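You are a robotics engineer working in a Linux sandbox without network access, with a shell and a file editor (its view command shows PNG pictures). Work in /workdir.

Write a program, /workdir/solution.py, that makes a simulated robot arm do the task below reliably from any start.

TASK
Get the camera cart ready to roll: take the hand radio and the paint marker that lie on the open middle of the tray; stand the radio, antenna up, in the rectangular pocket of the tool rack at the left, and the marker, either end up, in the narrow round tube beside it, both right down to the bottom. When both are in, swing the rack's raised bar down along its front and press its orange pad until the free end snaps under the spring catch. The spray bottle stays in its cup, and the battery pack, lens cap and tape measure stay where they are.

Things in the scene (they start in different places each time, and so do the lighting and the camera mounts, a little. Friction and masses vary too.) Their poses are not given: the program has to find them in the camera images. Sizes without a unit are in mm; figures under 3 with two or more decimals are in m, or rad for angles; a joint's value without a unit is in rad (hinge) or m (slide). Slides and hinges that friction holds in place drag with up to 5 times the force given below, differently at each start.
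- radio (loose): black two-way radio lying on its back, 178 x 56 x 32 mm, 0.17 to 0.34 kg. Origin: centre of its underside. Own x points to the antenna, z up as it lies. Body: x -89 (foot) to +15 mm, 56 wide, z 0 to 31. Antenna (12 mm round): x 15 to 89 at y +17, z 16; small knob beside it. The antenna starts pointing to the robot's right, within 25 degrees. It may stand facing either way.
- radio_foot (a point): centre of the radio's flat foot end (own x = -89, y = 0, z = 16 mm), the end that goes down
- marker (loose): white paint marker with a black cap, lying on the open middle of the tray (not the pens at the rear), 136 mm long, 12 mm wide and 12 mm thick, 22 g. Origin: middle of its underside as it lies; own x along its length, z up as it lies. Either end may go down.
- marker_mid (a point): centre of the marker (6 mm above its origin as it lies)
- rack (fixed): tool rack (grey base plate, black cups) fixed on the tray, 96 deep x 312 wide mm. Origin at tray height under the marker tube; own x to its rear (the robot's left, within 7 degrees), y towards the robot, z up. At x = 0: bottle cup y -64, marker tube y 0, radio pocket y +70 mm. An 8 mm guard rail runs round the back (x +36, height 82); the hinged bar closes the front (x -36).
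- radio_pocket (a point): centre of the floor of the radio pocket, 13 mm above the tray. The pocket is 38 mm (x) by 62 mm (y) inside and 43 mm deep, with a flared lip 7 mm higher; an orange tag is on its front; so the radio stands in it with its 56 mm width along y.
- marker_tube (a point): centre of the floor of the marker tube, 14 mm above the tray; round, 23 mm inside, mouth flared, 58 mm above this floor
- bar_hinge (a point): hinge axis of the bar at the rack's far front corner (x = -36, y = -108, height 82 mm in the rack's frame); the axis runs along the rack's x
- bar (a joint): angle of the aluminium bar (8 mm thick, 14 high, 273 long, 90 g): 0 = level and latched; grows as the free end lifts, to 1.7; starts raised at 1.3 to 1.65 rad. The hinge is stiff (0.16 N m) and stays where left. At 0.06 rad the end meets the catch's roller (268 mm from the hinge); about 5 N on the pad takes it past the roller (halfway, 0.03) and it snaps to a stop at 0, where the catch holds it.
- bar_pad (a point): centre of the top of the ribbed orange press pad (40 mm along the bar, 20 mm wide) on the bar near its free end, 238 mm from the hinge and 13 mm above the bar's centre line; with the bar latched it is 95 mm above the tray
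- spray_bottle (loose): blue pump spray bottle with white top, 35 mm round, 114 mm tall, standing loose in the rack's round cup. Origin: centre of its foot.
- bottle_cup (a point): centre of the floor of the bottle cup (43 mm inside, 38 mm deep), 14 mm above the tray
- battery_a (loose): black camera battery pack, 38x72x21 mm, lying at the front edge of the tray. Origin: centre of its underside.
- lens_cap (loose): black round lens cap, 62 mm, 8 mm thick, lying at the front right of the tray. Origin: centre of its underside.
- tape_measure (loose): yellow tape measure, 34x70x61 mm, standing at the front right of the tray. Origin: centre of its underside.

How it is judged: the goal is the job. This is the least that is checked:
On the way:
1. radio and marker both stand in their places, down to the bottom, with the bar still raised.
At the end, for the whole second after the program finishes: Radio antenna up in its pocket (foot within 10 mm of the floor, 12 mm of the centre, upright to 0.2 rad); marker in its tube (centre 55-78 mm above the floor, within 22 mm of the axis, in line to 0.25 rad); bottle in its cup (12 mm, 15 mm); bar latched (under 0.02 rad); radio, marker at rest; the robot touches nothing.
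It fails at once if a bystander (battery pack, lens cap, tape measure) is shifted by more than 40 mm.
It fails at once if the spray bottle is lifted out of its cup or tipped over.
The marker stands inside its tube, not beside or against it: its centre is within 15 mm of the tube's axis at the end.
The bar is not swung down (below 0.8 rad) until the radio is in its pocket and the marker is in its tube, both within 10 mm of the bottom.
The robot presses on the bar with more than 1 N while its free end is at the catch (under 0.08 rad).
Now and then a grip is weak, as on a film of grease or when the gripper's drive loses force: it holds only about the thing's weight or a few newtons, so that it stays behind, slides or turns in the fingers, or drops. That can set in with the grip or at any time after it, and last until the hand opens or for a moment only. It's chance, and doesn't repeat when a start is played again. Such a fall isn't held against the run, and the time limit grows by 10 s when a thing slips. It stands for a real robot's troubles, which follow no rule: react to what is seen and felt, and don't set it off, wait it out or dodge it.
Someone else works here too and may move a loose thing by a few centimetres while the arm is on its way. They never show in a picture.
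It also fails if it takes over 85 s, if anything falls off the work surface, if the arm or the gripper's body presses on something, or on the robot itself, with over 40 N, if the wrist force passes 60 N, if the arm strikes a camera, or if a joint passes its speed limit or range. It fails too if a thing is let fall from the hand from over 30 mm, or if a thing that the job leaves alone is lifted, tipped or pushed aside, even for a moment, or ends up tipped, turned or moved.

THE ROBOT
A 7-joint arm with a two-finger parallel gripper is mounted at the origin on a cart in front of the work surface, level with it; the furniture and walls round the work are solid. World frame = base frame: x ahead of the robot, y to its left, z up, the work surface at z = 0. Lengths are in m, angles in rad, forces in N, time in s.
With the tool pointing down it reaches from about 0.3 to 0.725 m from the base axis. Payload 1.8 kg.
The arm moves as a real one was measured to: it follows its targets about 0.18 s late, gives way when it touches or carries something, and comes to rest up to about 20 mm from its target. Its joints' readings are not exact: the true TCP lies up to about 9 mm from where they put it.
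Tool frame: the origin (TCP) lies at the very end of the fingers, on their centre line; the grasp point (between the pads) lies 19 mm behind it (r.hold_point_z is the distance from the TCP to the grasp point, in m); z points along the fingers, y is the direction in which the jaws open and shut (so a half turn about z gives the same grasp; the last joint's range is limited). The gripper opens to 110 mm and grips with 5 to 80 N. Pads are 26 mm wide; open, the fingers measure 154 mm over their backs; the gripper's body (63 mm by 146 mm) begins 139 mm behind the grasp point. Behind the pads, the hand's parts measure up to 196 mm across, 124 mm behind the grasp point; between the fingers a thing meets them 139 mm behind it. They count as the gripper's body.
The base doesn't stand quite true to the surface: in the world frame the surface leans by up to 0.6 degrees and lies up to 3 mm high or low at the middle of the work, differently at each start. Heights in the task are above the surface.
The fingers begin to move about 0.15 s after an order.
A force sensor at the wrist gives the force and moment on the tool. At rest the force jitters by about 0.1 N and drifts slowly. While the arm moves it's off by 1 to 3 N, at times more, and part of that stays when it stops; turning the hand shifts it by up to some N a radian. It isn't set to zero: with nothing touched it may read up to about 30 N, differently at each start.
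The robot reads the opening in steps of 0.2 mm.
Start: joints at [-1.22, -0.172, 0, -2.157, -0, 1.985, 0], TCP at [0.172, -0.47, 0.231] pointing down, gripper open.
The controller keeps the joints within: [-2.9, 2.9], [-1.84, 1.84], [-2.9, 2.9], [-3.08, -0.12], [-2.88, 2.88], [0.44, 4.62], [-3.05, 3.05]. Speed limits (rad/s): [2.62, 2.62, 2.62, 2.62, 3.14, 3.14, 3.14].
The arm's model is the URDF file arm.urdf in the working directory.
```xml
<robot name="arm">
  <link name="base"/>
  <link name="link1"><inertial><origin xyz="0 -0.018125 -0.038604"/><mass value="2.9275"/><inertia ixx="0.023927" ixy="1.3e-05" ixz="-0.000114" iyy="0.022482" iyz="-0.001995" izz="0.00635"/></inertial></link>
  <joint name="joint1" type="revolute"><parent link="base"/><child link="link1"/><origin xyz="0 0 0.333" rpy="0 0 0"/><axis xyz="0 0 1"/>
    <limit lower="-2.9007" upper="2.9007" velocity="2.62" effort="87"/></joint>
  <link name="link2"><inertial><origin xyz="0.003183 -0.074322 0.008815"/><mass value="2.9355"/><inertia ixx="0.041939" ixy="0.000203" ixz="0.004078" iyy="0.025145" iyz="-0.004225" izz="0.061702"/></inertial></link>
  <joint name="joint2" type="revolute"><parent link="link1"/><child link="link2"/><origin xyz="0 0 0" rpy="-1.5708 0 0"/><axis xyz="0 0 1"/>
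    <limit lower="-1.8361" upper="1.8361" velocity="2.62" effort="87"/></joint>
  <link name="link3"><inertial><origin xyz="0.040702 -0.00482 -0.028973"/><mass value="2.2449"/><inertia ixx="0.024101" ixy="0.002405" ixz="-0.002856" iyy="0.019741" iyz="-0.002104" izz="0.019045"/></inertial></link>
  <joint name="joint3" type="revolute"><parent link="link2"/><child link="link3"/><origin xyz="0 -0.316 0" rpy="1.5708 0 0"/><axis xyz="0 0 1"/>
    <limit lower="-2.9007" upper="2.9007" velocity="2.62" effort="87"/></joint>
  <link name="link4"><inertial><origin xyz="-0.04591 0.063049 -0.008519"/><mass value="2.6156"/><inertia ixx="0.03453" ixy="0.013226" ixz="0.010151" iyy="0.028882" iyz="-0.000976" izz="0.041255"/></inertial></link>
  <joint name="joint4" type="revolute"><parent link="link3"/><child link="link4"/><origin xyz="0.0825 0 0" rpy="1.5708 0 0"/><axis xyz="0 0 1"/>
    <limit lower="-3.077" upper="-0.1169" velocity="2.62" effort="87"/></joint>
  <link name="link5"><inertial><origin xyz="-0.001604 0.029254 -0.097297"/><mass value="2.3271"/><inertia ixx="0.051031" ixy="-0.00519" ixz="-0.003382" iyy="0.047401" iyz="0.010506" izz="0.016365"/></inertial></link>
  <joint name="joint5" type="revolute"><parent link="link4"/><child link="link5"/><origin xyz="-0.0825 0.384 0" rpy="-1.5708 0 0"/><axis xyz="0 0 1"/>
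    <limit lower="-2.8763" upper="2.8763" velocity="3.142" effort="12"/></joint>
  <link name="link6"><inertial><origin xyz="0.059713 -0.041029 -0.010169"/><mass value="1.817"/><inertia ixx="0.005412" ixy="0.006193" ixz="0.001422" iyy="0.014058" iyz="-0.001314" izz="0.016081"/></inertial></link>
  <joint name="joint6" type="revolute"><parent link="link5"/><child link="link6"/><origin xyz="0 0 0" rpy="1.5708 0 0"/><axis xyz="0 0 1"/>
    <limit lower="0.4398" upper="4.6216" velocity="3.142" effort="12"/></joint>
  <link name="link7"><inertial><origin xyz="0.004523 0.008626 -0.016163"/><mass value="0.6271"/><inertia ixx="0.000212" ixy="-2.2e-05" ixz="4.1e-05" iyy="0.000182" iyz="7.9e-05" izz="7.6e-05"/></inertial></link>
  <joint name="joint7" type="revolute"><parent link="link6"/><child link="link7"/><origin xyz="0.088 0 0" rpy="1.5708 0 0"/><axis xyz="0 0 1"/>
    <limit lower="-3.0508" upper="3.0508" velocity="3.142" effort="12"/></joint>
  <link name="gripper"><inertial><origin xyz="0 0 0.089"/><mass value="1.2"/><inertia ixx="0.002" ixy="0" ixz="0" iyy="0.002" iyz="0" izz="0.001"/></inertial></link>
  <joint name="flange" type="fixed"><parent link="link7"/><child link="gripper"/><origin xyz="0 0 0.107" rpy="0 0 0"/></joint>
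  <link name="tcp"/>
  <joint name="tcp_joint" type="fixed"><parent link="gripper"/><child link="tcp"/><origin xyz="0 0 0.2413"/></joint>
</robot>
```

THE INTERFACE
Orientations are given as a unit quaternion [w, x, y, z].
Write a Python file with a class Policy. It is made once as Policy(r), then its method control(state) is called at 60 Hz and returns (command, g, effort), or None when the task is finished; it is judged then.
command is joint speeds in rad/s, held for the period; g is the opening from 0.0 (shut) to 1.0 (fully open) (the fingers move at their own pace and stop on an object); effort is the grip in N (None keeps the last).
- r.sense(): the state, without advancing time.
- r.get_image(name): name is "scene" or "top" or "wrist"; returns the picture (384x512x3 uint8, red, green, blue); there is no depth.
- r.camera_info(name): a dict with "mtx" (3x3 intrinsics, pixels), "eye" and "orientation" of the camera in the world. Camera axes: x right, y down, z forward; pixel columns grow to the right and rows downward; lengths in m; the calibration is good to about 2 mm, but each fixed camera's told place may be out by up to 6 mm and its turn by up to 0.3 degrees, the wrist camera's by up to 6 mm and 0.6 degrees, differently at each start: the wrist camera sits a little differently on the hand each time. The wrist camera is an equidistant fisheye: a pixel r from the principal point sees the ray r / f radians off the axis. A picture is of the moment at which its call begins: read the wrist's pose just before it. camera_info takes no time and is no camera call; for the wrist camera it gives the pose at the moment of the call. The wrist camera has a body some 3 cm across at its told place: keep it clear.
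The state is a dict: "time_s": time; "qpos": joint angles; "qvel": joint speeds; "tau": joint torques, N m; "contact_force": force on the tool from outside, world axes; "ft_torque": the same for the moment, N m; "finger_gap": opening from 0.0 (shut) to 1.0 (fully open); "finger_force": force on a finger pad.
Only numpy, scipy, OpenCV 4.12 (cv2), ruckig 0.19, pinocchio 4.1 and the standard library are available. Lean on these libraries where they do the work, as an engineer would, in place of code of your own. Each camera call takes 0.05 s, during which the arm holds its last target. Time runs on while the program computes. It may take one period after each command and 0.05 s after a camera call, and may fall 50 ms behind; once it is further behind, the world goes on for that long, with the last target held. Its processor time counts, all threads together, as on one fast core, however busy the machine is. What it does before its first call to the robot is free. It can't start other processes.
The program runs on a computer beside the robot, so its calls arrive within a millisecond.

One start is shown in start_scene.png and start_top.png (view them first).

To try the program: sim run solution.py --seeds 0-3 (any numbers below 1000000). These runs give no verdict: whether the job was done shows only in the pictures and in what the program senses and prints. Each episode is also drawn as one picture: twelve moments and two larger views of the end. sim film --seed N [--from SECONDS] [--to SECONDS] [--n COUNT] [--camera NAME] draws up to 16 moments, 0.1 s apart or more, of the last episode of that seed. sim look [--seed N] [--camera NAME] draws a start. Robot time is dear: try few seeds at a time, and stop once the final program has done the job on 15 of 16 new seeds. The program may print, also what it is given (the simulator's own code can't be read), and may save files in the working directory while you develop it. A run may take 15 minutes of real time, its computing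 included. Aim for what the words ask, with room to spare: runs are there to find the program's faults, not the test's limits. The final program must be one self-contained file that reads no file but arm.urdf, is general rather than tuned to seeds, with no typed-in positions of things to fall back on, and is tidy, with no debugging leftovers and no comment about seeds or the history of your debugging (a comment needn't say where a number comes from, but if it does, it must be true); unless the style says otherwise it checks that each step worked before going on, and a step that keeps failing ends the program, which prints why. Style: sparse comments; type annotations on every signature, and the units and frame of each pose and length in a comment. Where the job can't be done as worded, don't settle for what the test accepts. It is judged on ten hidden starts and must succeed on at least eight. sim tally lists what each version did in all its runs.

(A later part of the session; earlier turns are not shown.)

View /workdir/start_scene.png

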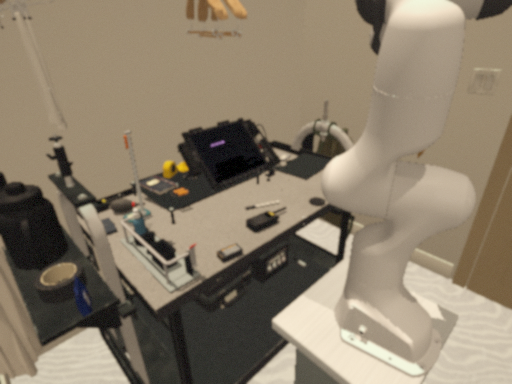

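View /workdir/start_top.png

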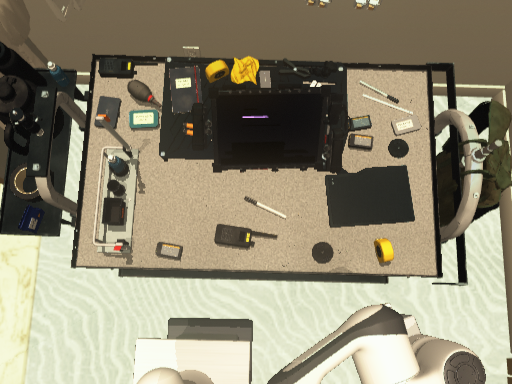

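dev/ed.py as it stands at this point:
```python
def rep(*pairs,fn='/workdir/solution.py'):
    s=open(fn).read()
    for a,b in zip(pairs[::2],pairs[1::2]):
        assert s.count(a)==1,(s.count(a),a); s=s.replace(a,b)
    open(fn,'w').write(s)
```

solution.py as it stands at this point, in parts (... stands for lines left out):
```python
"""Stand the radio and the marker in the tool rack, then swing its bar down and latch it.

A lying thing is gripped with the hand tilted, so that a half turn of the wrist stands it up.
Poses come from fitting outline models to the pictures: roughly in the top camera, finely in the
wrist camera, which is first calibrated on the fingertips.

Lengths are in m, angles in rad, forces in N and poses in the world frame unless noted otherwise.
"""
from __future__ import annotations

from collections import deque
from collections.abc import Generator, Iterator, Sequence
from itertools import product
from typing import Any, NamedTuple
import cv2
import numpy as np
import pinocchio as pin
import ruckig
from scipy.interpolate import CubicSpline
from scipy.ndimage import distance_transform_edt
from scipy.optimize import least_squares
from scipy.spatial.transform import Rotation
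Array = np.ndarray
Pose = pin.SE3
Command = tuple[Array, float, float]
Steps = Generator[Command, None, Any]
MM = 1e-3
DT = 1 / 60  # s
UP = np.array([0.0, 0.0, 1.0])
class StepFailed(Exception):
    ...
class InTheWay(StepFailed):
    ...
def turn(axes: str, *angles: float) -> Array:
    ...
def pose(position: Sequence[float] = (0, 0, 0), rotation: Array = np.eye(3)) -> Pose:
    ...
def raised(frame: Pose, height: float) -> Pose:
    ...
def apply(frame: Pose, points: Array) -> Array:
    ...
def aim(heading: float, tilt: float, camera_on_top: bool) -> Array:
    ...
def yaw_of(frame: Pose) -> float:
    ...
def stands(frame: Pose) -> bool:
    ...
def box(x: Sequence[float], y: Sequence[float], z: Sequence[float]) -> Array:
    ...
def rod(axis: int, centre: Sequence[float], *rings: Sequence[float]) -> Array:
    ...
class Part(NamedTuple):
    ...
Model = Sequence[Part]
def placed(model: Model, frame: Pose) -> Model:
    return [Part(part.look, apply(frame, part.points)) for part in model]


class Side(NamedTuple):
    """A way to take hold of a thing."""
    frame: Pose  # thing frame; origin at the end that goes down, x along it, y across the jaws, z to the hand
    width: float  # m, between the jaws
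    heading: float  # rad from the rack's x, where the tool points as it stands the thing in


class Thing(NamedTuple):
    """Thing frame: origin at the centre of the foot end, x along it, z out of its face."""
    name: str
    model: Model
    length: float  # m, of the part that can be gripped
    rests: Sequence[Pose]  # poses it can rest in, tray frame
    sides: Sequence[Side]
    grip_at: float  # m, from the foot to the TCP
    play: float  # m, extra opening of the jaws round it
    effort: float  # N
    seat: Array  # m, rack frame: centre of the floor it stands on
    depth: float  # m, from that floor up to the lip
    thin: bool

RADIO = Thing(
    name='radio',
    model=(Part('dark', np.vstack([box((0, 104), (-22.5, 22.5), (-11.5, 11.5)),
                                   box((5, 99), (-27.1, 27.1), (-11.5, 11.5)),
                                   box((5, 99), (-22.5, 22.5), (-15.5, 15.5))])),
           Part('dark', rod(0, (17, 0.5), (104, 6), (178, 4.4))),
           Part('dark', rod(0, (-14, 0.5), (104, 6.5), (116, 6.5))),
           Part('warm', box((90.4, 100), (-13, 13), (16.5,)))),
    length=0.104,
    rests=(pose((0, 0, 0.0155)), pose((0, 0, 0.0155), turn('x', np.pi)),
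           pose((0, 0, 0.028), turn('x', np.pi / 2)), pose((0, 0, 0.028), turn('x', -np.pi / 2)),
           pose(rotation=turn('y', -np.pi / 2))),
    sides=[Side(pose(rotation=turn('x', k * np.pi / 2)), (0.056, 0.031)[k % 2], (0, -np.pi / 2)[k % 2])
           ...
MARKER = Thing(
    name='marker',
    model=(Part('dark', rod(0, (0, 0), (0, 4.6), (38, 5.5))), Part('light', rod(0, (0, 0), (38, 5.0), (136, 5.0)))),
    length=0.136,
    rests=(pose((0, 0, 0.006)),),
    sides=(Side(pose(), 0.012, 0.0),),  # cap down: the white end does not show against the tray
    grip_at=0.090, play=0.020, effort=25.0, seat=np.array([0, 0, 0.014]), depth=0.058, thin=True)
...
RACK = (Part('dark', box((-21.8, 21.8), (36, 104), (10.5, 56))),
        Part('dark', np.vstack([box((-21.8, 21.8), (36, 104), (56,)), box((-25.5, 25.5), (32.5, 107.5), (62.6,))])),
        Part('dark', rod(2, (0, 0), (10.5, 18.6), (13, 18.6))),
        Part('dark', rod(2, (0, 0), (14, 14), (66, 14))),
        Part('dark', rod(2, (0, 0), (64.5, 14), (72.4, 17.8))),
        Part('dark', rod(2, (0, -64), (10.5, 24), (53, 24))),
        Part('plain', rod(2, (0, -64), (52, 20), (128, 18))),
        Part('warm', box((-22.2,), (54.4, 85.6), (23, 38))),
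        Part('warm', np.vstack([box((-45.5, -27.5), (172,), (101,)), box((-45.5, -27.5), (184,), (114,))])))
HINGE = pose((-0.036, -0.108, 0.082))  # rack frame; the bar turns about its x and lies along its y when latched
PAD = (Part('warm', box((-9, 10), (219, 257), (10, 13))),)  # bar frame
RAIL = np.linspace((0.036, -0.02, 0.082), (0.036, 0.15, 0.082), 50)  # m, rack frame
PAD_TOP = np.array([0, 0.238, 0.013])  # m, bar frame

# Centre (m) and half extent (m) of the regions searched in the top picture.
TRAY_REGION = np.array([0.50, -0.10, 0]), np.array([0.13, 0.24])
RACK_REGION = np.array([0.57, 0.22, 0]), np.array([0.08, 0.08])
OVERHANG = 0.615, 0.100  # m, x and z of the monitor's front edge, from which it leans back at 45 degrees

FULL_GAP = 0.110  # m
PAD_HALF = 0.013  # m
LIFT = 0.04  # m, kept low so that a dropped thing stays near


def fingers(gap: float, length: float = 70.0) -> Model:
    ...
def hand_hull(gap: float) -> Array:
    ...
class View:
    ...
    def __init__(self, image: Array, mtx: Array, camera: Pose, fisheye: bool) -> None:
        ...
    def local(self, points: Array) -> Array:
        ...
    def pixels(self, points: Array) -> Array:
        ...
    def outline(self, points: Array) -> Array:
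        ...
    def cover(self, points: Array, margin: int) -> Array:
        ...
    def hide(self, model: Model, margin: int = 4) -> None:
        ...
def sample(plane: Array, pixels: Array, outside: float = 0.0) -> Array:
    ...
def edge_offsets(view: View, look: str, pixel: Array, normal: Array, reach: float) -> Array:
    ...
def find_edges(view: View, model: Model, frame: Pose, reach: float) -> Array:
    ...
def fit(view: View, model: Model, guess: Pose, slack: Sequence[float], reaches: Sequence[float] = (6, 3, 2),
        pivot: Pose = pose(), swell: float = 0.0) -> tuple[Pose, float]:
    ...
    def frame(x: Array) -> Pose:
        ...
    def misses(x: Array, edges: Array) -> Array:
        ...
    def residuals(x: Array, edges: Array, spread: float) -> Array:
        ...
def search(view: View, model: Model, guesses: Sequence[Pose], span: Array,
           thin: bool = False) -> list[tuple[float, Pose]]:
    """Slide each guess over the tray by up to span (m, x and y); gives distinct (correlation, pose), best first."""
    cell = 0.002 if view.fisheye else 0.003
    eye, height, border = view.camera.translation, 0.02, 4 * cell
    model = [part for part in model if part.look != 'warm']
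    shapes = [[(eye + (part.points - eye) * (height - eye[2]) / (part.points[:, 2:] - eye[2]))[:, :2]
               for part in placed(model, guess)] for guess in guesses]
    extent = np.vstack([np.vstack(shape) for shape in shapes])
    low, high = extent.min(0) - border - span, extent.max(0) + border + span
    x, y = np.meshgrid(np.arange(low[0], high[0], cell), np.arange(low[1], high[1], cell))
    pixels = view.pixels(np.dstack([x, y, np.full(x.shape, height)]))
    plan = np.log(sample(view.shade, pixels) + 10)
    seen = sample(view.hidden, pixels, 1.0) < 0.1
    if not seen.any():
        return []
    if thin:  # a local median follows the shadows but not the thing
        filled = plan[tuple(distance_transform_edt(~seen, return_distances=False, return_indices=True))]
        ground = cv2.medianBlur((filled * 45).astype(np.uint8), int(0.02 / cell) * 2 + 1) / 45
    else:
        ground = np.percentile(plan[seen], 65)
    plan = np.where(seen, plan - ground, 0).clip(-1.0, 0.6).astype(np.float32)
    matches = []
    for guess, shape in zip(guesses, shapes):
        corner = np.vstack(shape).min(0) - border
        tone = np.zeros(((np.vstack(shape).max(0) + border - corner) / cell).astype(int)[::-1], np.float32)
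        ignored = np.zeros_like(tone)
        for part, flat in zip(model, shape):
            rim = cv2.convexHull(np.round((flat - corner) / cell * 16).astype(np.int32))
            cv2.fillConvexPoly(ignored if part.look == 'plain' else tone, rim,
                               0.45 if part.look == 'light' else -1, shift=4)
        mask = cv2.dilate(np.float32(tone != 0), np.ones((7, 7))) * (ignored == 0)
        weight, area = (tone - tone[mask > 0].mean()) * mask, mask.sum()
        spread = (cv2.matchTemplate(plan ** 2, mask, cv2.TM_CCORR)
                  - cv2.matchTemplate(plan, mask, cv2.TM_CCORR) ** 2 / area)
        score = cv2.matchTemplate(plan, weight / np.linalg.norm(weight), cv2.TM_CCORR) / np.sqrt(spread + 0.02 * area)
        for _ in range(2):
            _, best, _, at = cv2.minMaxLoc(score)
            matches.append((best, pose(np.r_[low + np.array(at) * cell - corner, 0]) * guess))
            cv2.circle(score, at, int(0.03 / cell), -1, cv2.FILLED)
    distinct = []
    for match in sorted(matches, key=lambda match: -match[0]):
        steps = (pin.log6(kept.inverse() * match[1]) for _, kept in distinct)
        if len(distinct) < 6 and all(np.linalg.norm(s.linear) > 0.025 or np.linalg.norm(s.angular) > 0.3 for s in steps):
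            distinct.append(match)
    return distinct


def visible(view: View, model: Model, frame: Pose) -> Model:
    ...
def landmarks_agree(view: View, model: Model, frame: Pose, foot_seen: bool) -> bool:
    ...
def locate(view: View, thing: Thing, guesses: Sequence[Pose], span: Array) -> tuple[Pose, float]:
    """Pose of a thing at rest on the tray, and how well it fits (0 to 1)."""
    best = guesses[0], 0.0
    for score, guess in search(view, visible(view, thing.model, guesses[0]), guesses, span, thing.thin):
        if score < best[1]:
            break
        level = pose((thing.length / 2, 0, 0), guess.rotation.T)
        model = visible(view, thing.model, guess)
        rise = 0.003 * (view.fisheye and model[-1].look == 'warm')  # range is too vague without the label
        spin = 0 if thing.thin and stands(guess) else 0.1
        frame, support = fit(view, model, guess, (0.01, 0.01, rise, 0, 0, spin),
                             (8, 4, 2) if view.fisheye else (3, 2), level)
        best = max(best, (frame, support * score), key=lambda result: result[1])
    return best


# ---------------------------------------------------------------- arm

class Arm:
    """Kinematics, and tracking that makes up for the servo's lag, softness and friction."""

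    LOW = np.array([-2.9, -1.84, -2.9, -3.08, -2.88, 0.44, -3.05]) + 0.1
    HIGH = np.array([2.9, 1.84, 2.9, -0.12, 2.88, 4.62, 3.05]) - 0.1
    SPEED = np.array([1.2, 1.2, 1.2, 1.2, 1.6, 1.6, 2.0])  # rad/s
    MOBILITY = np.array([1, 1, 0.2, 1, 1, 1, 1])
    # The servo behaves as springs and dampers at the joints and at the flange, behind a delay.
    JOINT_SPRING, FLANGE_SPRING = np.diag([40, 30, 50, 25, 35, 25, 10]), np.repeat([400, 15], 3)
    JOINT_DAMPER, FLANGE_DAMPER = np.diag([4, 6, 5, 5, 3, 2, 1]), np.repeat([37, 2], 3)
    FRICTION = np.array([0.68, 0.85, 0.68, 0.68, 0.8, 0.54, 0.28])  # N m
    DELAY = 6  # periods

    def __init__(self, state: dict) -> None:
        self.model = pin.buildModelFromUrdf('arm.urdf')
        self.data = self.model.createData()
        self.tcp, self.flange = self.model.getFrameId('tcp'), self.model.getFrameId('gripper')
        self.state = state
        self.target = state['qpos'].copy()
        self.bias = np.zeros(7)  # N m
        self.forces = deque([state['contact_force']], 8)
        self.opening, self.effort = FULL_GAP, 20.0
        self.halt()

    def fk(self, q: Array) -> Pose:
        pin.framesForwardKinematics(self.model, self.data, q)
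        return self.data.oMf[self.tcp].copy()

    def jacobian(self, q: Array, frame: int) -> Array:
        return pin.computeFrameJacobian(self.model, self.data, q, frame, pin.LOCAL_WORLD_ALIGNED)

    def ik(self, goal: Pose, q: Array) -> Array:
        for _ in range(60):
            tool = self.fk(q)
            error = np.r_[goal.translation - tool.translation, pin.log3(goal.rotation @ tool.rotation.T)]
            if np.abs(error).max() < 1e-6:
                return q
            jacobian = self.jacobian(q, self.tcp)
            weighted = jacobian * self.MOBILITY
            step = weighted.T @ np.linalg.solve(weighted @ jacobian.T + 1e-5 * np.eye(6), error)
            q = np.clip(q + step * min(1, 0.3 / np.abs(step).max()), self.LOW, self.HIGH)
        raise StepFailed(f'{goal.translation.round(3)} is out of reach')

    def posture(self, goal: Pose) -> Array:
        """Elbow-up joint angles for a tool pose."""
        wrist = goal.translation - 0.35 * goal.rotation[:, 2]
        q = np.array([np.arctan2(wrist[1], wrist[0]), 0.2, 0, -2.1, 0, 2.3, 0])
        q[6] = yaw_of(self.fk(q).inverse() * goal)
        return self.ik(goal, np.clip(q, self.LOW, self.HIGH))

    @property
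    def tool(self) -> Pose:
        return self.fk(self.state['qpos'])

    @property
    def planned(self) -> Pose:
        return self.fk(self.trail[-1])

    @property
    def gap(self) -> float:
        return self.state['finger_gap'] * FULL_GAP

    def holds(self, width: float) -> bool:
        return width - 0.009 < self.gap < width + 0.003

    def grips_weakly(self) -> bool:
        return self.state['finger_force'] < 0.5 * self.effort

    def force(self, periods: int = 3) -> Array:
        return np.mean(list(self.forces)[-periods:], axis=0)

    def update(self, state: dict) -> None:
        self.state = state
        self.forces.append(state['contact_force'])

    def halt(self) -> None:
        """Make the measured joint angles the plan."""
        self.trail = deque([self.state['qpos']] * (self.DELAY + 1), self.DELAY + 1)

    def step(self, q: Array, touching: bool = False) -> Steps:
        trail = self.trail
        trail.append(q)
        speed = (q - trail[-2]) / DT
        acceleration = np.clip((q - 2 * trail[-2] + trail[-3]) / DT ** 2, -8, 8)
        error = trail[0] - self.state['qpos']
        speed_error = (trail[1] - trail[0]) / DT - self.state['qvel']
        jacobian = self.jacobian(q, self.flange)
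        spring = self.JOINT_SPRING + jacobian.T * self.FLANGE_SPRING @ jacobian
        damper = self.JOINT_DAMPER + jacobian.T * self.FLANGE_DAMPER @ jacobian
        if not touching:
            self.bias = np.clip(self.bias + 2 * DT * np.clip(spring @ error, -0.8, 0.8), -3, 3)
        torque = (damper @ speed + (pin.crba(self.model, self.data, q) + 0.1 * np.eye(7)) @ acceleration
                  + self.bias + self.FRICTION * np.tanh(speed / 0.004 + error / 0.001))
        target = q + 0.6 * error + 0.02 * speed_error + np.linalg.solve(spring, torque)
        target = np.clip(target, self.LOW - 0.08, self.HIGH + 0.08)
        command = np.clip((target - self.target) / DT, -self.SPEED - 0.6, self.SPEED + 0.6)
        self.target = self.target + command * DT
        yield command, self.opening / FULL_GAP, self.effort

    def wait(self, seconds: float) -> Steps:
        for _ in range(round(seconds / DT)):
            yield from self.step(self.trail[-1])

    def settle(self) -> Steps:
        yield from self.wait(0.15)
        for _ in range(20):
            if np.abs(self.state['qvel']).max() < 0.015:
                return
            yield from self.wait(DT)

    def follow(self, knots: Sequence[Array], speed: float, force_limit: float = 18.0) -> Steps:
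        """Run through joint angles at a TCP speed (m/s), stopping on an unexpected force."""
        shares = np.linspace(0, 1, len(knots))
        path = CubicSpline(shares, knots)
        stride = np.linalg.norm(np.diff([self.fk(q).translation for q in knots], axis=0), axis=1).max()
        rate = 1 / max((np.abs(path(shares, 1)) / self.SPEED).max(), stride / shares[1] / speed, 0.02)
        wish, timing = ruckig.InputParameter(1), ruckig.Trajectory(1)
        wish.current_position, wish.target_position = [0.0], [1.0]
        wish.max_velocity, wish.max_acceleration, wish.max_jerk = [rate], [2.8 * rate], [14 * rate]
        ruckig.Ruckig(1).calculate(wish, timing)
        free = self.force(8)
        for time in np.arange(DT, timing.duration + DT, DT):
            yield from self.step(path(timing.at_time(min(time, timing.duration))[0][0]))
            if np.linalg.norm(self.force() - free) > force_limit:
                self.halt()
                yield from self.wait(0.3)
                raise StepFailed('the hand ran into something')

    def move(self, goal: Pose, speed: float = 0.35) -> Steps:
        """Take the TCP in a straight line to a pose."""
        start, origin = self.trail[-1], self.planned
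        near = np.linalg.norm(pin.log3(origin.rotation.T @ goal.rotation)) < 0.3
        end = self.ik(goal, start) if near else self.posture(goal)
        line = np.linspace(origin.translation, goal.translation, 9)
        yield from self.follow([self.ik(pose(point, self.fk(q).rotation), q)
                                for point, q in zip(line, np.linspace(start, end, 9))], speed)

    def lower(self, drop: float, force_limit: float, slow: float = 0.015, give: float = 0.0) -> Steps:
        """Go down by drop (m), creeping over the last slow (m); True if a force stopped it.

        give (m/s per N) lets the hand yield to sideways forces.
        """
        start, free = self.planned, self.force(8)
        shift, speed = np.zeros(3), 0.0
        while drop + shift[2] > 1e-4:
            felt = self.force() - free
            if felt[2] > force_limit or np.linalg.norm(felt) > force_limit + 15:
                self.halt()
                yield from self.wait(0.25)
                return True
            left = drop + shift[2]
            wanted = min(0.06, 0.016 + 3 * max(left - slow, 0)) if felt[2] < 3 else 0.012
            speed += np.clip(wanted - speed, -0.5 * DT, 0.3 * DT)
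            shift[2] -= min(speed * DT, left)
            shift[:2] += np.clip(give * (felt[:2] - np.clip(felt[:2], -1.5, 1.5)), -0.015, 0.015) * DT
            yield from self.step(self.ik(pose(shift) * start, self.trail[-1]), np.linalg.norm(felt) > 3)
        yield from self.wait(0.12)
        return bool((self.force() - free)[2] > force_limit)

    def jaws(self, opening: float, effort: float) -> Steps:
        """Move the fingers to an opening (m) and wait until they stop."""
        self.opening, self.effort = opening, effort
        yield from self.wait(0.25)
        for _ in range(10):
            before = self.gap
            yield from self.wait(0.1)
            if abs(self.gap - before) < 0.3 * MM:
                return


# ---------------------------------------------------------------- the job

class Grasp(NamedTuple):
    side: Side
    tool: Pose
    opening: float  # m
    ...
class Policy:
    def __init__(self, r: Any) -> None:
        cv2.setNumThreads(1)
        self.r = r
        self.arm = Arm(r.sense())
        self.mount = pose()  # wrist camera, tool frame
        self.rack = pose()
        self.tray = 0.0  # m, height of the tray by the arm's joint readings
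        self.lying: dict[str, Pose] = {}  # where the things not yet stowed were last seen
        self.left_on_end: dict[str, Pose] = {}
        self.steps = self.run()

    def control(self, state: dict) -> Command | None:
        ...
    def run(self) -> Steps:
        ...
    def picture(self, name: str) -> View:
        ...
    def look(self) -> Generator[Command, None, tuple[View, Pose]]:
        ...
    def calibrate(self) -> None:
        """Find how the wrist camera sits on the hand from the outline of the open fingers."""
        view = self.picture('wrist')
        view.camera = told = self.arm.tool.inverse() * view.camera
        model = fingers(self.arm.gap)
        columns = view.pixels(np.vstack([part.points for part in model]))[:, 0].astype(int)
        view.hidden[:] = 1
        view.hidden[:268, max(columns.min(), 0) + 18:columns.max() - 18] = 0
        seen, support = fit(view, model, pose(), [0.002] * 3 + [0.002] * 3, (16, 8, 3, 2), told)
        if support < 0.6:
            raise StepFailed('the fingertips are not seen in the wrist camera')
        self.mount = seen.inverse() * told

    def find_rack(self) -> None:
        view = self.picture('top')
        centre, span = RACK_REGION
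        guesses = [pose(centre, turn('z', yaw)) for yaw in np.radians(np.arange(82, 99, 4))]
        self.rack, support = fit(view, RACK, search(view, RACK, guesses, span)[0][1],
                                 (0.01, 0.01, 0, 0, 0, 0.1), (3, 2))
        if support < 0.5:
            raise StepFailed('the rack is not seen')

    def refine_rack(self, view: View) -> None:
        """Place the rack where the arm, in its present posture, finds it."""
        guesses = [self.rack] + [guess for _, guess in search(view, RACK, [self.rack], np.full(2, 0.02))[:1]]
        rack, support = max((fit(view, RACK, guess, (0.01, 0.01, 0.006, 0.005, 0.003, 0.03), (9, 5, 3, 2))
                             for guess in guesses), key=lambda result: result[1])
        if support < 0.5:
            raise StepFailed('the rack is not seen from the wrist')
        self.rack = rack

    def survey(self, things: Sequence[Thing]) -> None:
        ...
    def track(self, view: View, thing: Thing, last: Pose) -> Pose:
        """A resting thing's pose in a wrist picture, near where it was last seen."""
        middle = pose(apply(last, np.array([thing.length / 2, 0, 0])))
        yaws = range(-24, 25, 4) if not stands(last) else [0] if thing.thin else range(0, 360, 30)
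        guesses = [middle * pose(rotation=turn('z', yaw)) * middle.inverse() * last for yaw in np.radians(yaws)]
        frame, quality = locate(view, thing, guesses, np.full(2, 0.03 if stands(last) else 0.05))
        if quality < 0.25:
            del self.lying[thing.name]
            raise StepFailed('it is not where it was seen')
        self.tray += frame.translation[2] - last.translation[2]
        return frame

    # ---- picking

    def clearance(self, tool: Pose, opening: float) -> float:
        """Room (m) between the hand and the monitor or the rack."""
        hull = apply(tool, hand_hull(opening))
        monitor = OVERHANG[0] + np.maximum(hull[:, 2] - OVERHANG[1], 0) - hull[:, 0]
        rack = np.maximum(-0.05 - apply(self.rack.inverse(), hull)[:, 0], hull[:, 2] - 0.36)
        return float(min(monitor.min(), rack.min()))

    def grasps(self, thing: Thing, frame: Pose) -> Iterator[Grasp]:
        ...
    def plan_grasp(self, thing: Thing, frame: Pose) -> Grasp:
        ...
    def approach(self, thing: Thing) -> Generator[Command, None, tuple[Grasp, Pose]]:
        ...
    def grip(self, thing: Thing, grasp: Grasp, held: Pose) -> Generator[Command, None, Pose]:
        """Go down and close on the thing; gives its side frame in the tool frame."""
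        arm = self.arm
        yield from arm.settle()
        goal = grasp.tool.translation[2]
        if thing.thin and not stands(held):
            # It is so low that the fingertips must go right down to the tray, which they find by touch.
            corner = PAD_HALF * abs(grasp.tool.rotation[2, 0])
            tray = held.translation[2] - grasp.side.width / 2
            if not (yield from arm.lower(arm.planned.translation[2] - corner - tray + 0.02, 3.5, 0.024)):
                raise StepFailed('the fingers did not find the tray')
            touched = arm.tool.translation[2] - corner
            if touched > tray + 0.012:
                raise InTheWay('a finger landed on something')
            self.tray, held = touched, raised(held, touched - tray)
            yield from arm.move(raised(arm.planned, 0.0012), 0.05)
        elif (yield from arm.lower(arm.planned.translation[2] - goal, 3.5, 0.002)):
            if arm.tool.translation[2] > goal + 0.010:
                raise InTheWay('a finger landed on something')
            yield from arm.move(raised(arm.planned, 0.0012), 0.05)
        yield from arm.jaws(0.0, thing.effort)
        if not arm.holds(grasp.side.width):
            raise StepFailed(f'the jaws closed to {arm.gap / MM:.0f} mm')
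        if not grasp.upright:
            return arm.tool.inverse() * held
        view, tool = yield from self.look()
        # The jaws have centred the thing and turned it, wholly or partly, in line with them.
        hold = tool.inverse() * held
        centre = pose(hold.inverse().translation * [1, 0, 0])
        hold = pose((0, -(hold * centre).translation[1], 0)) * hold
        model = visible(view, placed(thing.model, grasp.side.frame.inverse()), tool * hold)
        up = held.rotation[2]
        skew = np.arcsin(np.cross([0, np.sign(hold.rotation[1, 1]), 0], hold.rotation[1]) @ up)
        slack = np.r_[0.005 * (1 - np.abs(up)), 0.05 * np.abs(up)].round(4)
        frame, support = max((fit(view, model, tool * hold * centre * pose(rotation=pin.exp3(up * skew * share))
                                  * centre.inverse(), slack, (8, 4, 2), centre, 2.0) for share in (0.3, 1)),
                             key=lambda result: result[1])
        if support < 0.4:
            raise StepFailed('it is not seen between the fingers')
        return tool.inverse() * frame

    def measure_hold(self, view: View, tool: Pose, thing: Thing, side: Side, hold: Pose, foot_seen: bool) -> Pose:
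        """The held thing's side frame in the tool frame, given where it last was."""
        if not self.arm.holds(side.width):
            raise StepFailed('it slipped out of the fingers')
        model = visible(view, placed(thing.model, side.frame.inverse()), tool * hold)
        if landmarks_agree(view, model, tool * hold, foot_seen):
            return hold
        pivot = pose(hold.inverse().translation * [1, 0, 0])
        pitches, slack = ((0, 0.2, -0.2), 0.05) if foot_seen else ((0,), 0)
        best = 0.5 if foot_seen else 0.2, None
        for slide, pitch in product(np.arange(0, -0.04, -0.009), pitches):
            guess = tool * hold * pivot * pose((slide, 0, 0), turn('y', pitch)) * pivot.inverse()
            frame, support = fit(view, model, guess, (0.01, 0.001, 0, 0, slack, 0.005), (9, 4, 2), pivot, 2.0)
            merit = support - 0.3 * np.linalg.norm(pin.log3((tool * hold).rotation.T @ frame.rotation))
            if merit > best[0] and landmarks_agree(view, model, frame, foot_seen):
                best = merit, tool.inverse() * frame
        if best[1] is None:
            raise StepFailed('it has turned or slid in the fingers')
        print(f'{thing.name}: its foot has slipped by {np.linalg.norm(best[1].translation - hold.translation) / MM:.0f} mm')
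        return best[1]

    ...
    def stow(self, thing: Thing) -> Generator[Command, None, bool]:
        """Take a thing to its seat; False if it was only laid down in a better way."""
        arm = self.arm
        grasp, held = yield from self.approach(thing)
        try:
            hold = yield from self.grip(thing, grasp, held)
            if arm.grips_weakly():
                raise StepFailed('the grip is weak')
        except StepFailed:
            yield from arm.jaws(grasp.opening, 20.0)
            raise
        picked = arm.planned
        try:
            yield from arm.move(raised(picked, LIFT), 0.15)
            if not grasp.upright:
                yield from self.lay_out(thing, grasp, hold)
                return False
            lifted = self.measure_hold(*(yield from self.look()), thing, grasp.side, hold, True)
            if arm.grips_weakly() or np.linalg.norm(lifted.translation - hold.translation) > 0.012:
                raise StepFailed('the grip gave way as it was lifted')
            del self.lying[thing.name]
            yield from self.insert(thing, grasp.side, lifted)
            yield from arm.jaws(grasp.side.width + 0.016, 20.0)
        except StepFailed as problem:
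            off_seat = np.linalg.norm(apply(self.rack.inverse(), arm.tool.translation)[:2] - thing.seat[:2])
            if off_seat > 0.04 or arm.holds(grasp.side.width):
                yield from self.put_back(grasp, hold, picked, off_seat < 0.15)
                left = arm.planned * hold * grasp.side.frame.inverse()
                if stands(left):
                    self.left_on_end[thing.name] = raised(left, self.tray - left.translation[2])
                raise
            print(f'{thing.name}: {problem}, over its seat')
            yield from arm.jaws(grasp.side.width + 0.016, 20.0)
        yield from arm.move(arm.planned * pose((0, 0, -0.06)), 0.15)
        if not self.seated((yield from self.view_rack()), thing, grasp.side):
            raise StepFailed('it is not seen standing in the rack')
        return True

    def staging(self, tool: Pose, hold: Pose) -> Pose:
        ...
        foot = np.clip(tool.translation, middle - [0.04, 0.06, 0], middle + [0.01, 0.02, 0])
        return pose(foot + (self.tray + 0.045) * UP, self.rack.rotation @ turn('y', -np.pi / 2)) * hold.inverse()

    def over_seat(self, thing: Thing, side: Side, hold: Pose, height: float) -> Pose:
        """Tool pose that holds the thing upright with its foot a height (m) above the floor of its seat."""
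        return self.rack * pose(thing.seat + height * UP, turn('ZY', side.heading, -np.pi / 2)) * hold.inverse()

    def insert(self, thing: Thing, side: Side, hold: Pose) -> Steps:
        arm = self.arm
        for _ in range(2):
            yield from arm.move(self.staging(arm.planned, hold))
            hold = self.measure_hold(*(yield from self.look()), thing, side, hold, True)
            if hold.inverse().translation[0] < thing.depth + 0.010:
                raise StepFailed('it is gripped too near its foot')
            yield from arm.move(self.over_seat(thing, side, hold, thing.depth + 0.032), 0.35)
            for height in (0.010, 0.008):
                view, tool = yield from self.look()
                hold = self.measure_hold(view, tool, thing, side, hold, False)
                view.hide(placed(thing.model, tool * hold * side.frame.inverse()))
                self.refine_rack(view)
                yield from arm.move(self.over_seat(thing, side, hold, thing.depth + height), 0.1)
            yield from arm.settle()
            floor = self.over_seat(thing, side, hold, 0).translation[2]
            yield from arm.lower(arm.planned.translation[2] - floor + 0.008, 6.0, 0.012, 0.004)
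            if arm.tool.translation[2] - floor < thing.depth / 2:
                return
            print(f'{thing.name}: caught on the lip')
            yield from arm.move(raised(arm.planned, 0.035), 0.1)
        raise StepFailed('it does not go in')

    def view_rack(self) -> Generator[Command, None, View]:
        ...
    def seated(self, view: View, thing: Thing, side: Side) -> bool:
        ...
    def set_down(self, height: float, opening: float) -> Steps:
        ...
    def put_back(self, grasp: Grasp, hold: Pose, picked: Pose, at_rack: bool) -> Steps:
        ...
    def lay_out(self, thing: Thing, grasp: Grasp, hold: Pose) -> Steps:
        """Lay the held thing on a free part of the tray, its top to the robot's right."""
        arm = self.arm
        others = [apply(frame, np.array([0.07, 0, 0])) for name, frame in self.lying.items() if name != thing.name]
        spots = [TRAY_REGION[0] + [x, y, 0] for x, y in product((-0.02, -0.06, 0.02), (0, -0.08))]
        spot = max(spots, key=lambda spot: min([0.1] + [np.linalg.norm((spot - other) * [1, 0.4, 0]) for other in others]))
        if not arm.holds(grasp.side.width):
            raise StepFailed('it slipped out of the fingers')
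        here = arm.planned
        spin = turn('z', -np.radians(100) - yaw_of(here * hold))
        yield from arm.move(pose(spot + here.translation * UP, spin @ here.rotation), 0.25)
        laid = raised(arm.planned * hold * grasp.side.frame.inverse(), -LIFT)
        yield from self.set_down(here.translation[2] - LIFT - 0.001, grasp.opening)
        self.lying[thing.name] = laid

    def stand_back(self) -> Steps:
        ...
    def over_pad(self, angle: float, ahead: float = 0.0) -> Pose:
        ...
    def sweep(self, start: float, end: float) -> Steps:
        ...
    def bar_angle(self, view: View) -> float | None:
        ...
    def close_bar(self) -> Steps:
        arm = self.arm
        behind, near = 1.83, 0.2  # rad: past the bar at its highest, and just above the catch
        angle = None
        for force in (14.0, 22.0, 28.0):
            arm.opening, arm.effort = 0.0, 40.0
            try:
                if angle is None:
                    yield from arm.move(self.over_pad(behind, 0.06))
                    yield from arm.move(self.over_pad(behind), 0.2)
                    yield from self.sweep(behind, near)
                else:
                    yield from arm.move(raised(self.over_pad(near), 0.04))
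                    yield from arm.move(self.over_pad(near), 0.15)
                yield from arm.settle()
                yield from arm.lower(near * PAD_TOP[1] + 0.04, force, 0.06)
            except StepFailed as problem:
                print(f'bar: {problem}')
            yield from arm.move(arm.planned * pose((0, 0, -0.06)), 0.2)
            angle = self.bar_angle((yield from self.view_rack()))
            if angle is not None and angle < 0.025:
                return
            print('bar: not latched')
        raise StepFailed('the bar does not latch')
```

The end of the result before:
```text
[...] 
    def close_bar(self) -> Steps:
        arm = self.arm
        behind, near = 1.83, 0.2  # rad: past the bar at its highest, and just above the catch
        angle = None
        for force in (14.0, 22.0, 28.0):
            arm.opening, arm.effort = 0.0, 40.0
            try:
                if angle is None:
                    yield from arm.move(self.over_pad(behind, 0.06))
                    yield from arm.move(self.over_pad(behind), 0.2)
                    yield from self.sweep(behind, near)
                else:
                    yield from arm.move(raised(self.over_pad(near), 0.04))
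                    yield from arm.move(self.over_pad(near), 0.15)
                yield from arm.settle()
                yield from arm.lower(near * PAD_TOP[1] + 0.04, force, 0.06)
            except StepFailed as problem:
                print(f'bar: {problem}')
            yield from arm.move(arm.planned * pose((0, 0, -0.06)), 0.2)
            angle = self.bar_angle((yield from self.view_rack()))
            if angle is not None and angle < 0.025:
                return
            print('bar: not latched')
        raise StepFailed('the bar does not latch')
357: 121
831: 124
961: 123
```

```bash
cd /workdir; cat > /tmp/e5.py <<'E'
import sys; sys.path.insert(0,'dev')
from ed import rep
s=open('solution.py').read()
def between(a,b): return s[s.index(a):s.index(b)]
rep("""        self.tray += frame.translation[2] - last.translation[2]
        return frame
""","""        self.shift_tray(frame.translation[2] - last.translation[2])
        return frame

    def shift_tray(self, rise: float) -> None:
        \"\"\"Take the tray, and all that lies on it, to be higher by rise (m).\"\"\"
        self.tray += rise
        self.lying = {name: raised(frame, rise) for name, frame in self.lying.items()}
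""",
between("    def grip(","    def measure_hold("),'''    def reach_down(self, thing: Thing, grasp: Grasp, held: Pose) -> Generator[Command, None, Pose]:
        """Lower the open fingers round the thing; gives its side frame, corrected by touch."""
        arm = self.arm
        yield from arm.settle()
        start, goal = arm.planned.translation[2], grasp.tool.translation[2]
        if thing.thin and not stands(held):
            # It is so low that the fingertips must go right down to the tray, which they find by touch.
            goal = self.tray + PAD_HALF * abs(grasp.tool.rotation[2, 0])
            if not (yield from arm.lower(start - goal + 0.02, 3.5, 0.024)):
                raise StepFailed('the fingers did not find the tray')
            rise = arm.tool.translation[2] - goal
            if rise > 0.012:
                raise InTheWay('a finger landed on something')
            self.shift_tray(rise)
            held = raised(held, rise)
        elif not (yield from arm.lower(start - goal, 3.5, 0.002)):
            return held
        elif arm.tool.translation[2] > goal + 0.010:
            raise InTheWay('a finger landed on something')
        yield from arm.move(raised(arm.planned, 0.0012), 0.05)
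        return held

    def grip(self, thing: Thing, grasp: Grasp, held: Pose) -> Generator[Command, None, Pose]:
        """Close on the thing, whose side frame is held; gives that frame in the tool frame."""
        arm = self.arm
        yield from arm.jaws(0.0, thing.effort)
        if not arm.holds(grasp.side.width):
            raise StepFailed(f'the jaws closed to {arm.gap / MM:.0f} mm')
        if not grasp.upright:
            return arm.tool.inverse() * held
        view, tool = yield from self.look()
        # The jaws have centred the thing and turned it, wholly or partly, in line with them.
        hold = tool.inverse() * held
        centre = pose(hold.inverse().translation * [1, 0, 0])
        hold = pose((0, -(hold * centre).translation[1], 0)) * hold
        model = visible(view, placed(thing.model, grasp.side.frame.inverse()), tool * hold)
        up, across = held.rotation[2], hold.rotation[1]  # side frame
        skew = np.arcsin(np.cross([0, np.sign(across[1]), 0], across) @ up)
        guesses = (tool * hold * centre * pose(rotation=pin.exp3(up * skew * share)) * centre.inverse()
                   for share in (0.3, 1))
        slack = np.r_[0.005 * (1 - np.abs(up)), 0.05 * np.abs(up)].round(4)
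        frame, support = max((fit(view, model, guess, slack, (8, 4, 2), centre, 2.0) for guess in guesses),
                             key=lambda result: result[1])
        if support < 0.4:
            raise StepFailed('it is not seen between the fingers')
        return tool.inverse() * frame

''',
"        grasp, held = yield from self.approach(thing)\n","        grasp, held = yield from self.approach(thing)\n        held = yield from self.reach_down(thing, grasp, held)\n",
"        print(f'{thing.name}: its foot has slipped by {np.linalg.norm(best[1].translation - hold.translation) / MM:.0f} mm')\n",
"        shift = np.linalg.norm(best[1].translation - hold.translation)\n        print(f'{thing.name}: its foot has shifted {shift / MM:.0f} mm in the hand')\n",
'''given where it last was."""''','''given where it last was.

        Over the rack its foot is not seen, and only a slide along its length is measured.
        """''',
between("        others = [apply","        if not arm.holds(grasp.side.width):\n            raise StepFailed('it slipped out of the fingers')\n        here"),
'''        others = [apply(frame, np.array([0.07, 0, 0])) for name, frame in self.lying.items() if name != thing.name]

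        def room(spot: Array) -> float:
            return min([0.1] + [np.linalg.norm((spot - other) * [1, 0.4, 0]) for other in others])

        spot = max((TRAY_REGION[0] + [x, y, 0] for x, y in product((-0.02, -0.06, 0.02), (0, -0.08))), key=room)
''',
"if len(distinct) < 6 and all(np.linalg.norm(s.linear) > 0.025 or np.linalg.norm(s.angular) > 0.3 for s in steps):\n            distinct.append(match)\n",
"if all(np.linalg.norm(step.linear) > 0.025 or np.linalg.norm(step.angular) > 0.3 for step in steps):\n            distinct.append(match)\n        if len(distinct) == 6:\n            break\n",
"angle < 0.025","angle < 0.02",
"if support < 0.6:","if support < 0.5:",
"if support < 0.5:\n            raise StepFailed('the rack is not seen from","if support < 0.45:\n            raise StepFailed('the rack is not seen from",
"        self.rack = pose()\n","        self.rack = pose()  # world frame\n",
"# where the things not yet stowed were last seen","# world frame: where the things not yet stowed were last seen",
"self.left_on_end: dict[str, Pose] = {}","self.left_on_end: dict[str, Pose] = {}  # world frame",
"    tool: Pose\n","    tool: Pose  # world frame\n",
"    thin: bool\n","    thin: bool  # round and thin, so that shadows outweigh it and the fingers must find the tray\n",
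"Lengths are in m, angles in rad, forces in N and poses in the world frame unless noted otherwise.","Lengths are in m, angles in rad, forces in N and poses in the world frame unless noted otherwise.\nA 'hold' is the side frame of the gripped thing in the tool frame.",
"# m, x and z of the monitor's front edge, from which","# m, world x and z of the monitor's front edge, from which",
"# Centre (m) and half extent (m)","# Centre (m, world frame) and half extent (m, x and y)",
"    def insert(self, thing: Thing, side: Side, hold: Pose) -> Steps:\n",'    def insert(self, thing: Thing, side: Side, hold: Pose) -> Steps:\n        """Turn the held thing upright over the tray, then lower it into its seat until it meets the floor."""\n',
)
E
python3 /tmp/e5.py; awk 'length>120{print FNR": "length}' solution.py; wc -l solution.py; sha1sum solution.py; sim run solution.py --seeds 100-107
```

```text
1049 solution.py
adc3c680908379e39a8edee48cfb1548dccdd219  solution.py
seed 100: ran (48.73 s, 0.11 s of it while the program computed)
  peaks (forces smoothed over 0.04 s; joint_speed as a share of its limit): {'wrist_N': 17.05, 'joint_speed': 0.63}
  printed:
    done
seed 101: ran (48.37 s)
  peaks (forces smoothed over 0.04 s; joint_speed as a share of its limit): {'wrist_N': 17.17, 'joint_speed': 0.63}
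  printed:
    done
seed 102: ran (48.68 s, 0.39 s of it while the program computed)
  peaks (forces smoothed over 0.04 s; joint_speed as a share of its limit): {'wrist_N': 18.38, 'joint_speed': 0.63}; upsets: ['radio was moved 26 mm at 1.6 s']
  printed:
    done
seed 103: ran (57.48 s, 0.35 s of it while the program computed)
  peaks (forces smoothed over 0.04 s; joint_speed as a share of its limit): {'wrist_N': 17.74, 'joint_speed': 0.63}; upsets: ['radio was moved 18 mm at 1.3 s']
  printed:
    marker: its foot has shifted 12 mm in the hand
    marker: the grip gave way as it was lifted
    done
seed 104: ran (48.68 s, 0.1 s of it while the program computed)
  peaks (forces smoothed over 0.04 s; joint_speed as a share of its limit): {'wrist_N': 18.7, 'joint_speed': 0.63}
  printed:
    done
seed 105: ran (54.4 s, 0.27 s of it while the program computed)
  peaks (forces smoothed over 0.04 s; joint_speed as a share of its limit): {'wrist_N': 16.68, 'joint_speed': 0.63}; upsets: ['radio was moved 29 mm at 1.3 s']
  printed:
    radio: the grip is weak
    radio: its foot has shifted 9 mm in the hand
    done
seed 106: ran (48.47 s, 0.08 s of it while the program computed)
  peaks (forces smoothed over 0.04 s; joint_speed as a share of its limit): {'wrist_N': 15.97, 'joint_speed': 0.63}
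  printed:
    done
seed 107: ran (48.42 s, 0.15 s of it while the program computed)
  peaks (forces smoothed over 0.04 s; joint_speed as a share of its limit): {'wrist_N': 18.17, 'joint_speed': 0.64}
  printed:
    done
seed 100 drawn, picture: /workdir/pics/film_66_100.png
seed 101 drawn, picture: /workdir/pics/film_66_101.png
seed 102 drawn, picture: /workdir/pics/film_66_102.png
seed 103 drawn, picture: /workdir/pics/film_66_103.png
seed 104 drawn, picture: /workdir/pics/film_66_104.png
seed 105 drawn, picture: /workdir/pics/film_66_105.png
seed 106 drawn, picture: /workdir/pics/film_66_106.png
seed 107 drawn, picture: /workdir/pics/film_66_107.png
8 run
```

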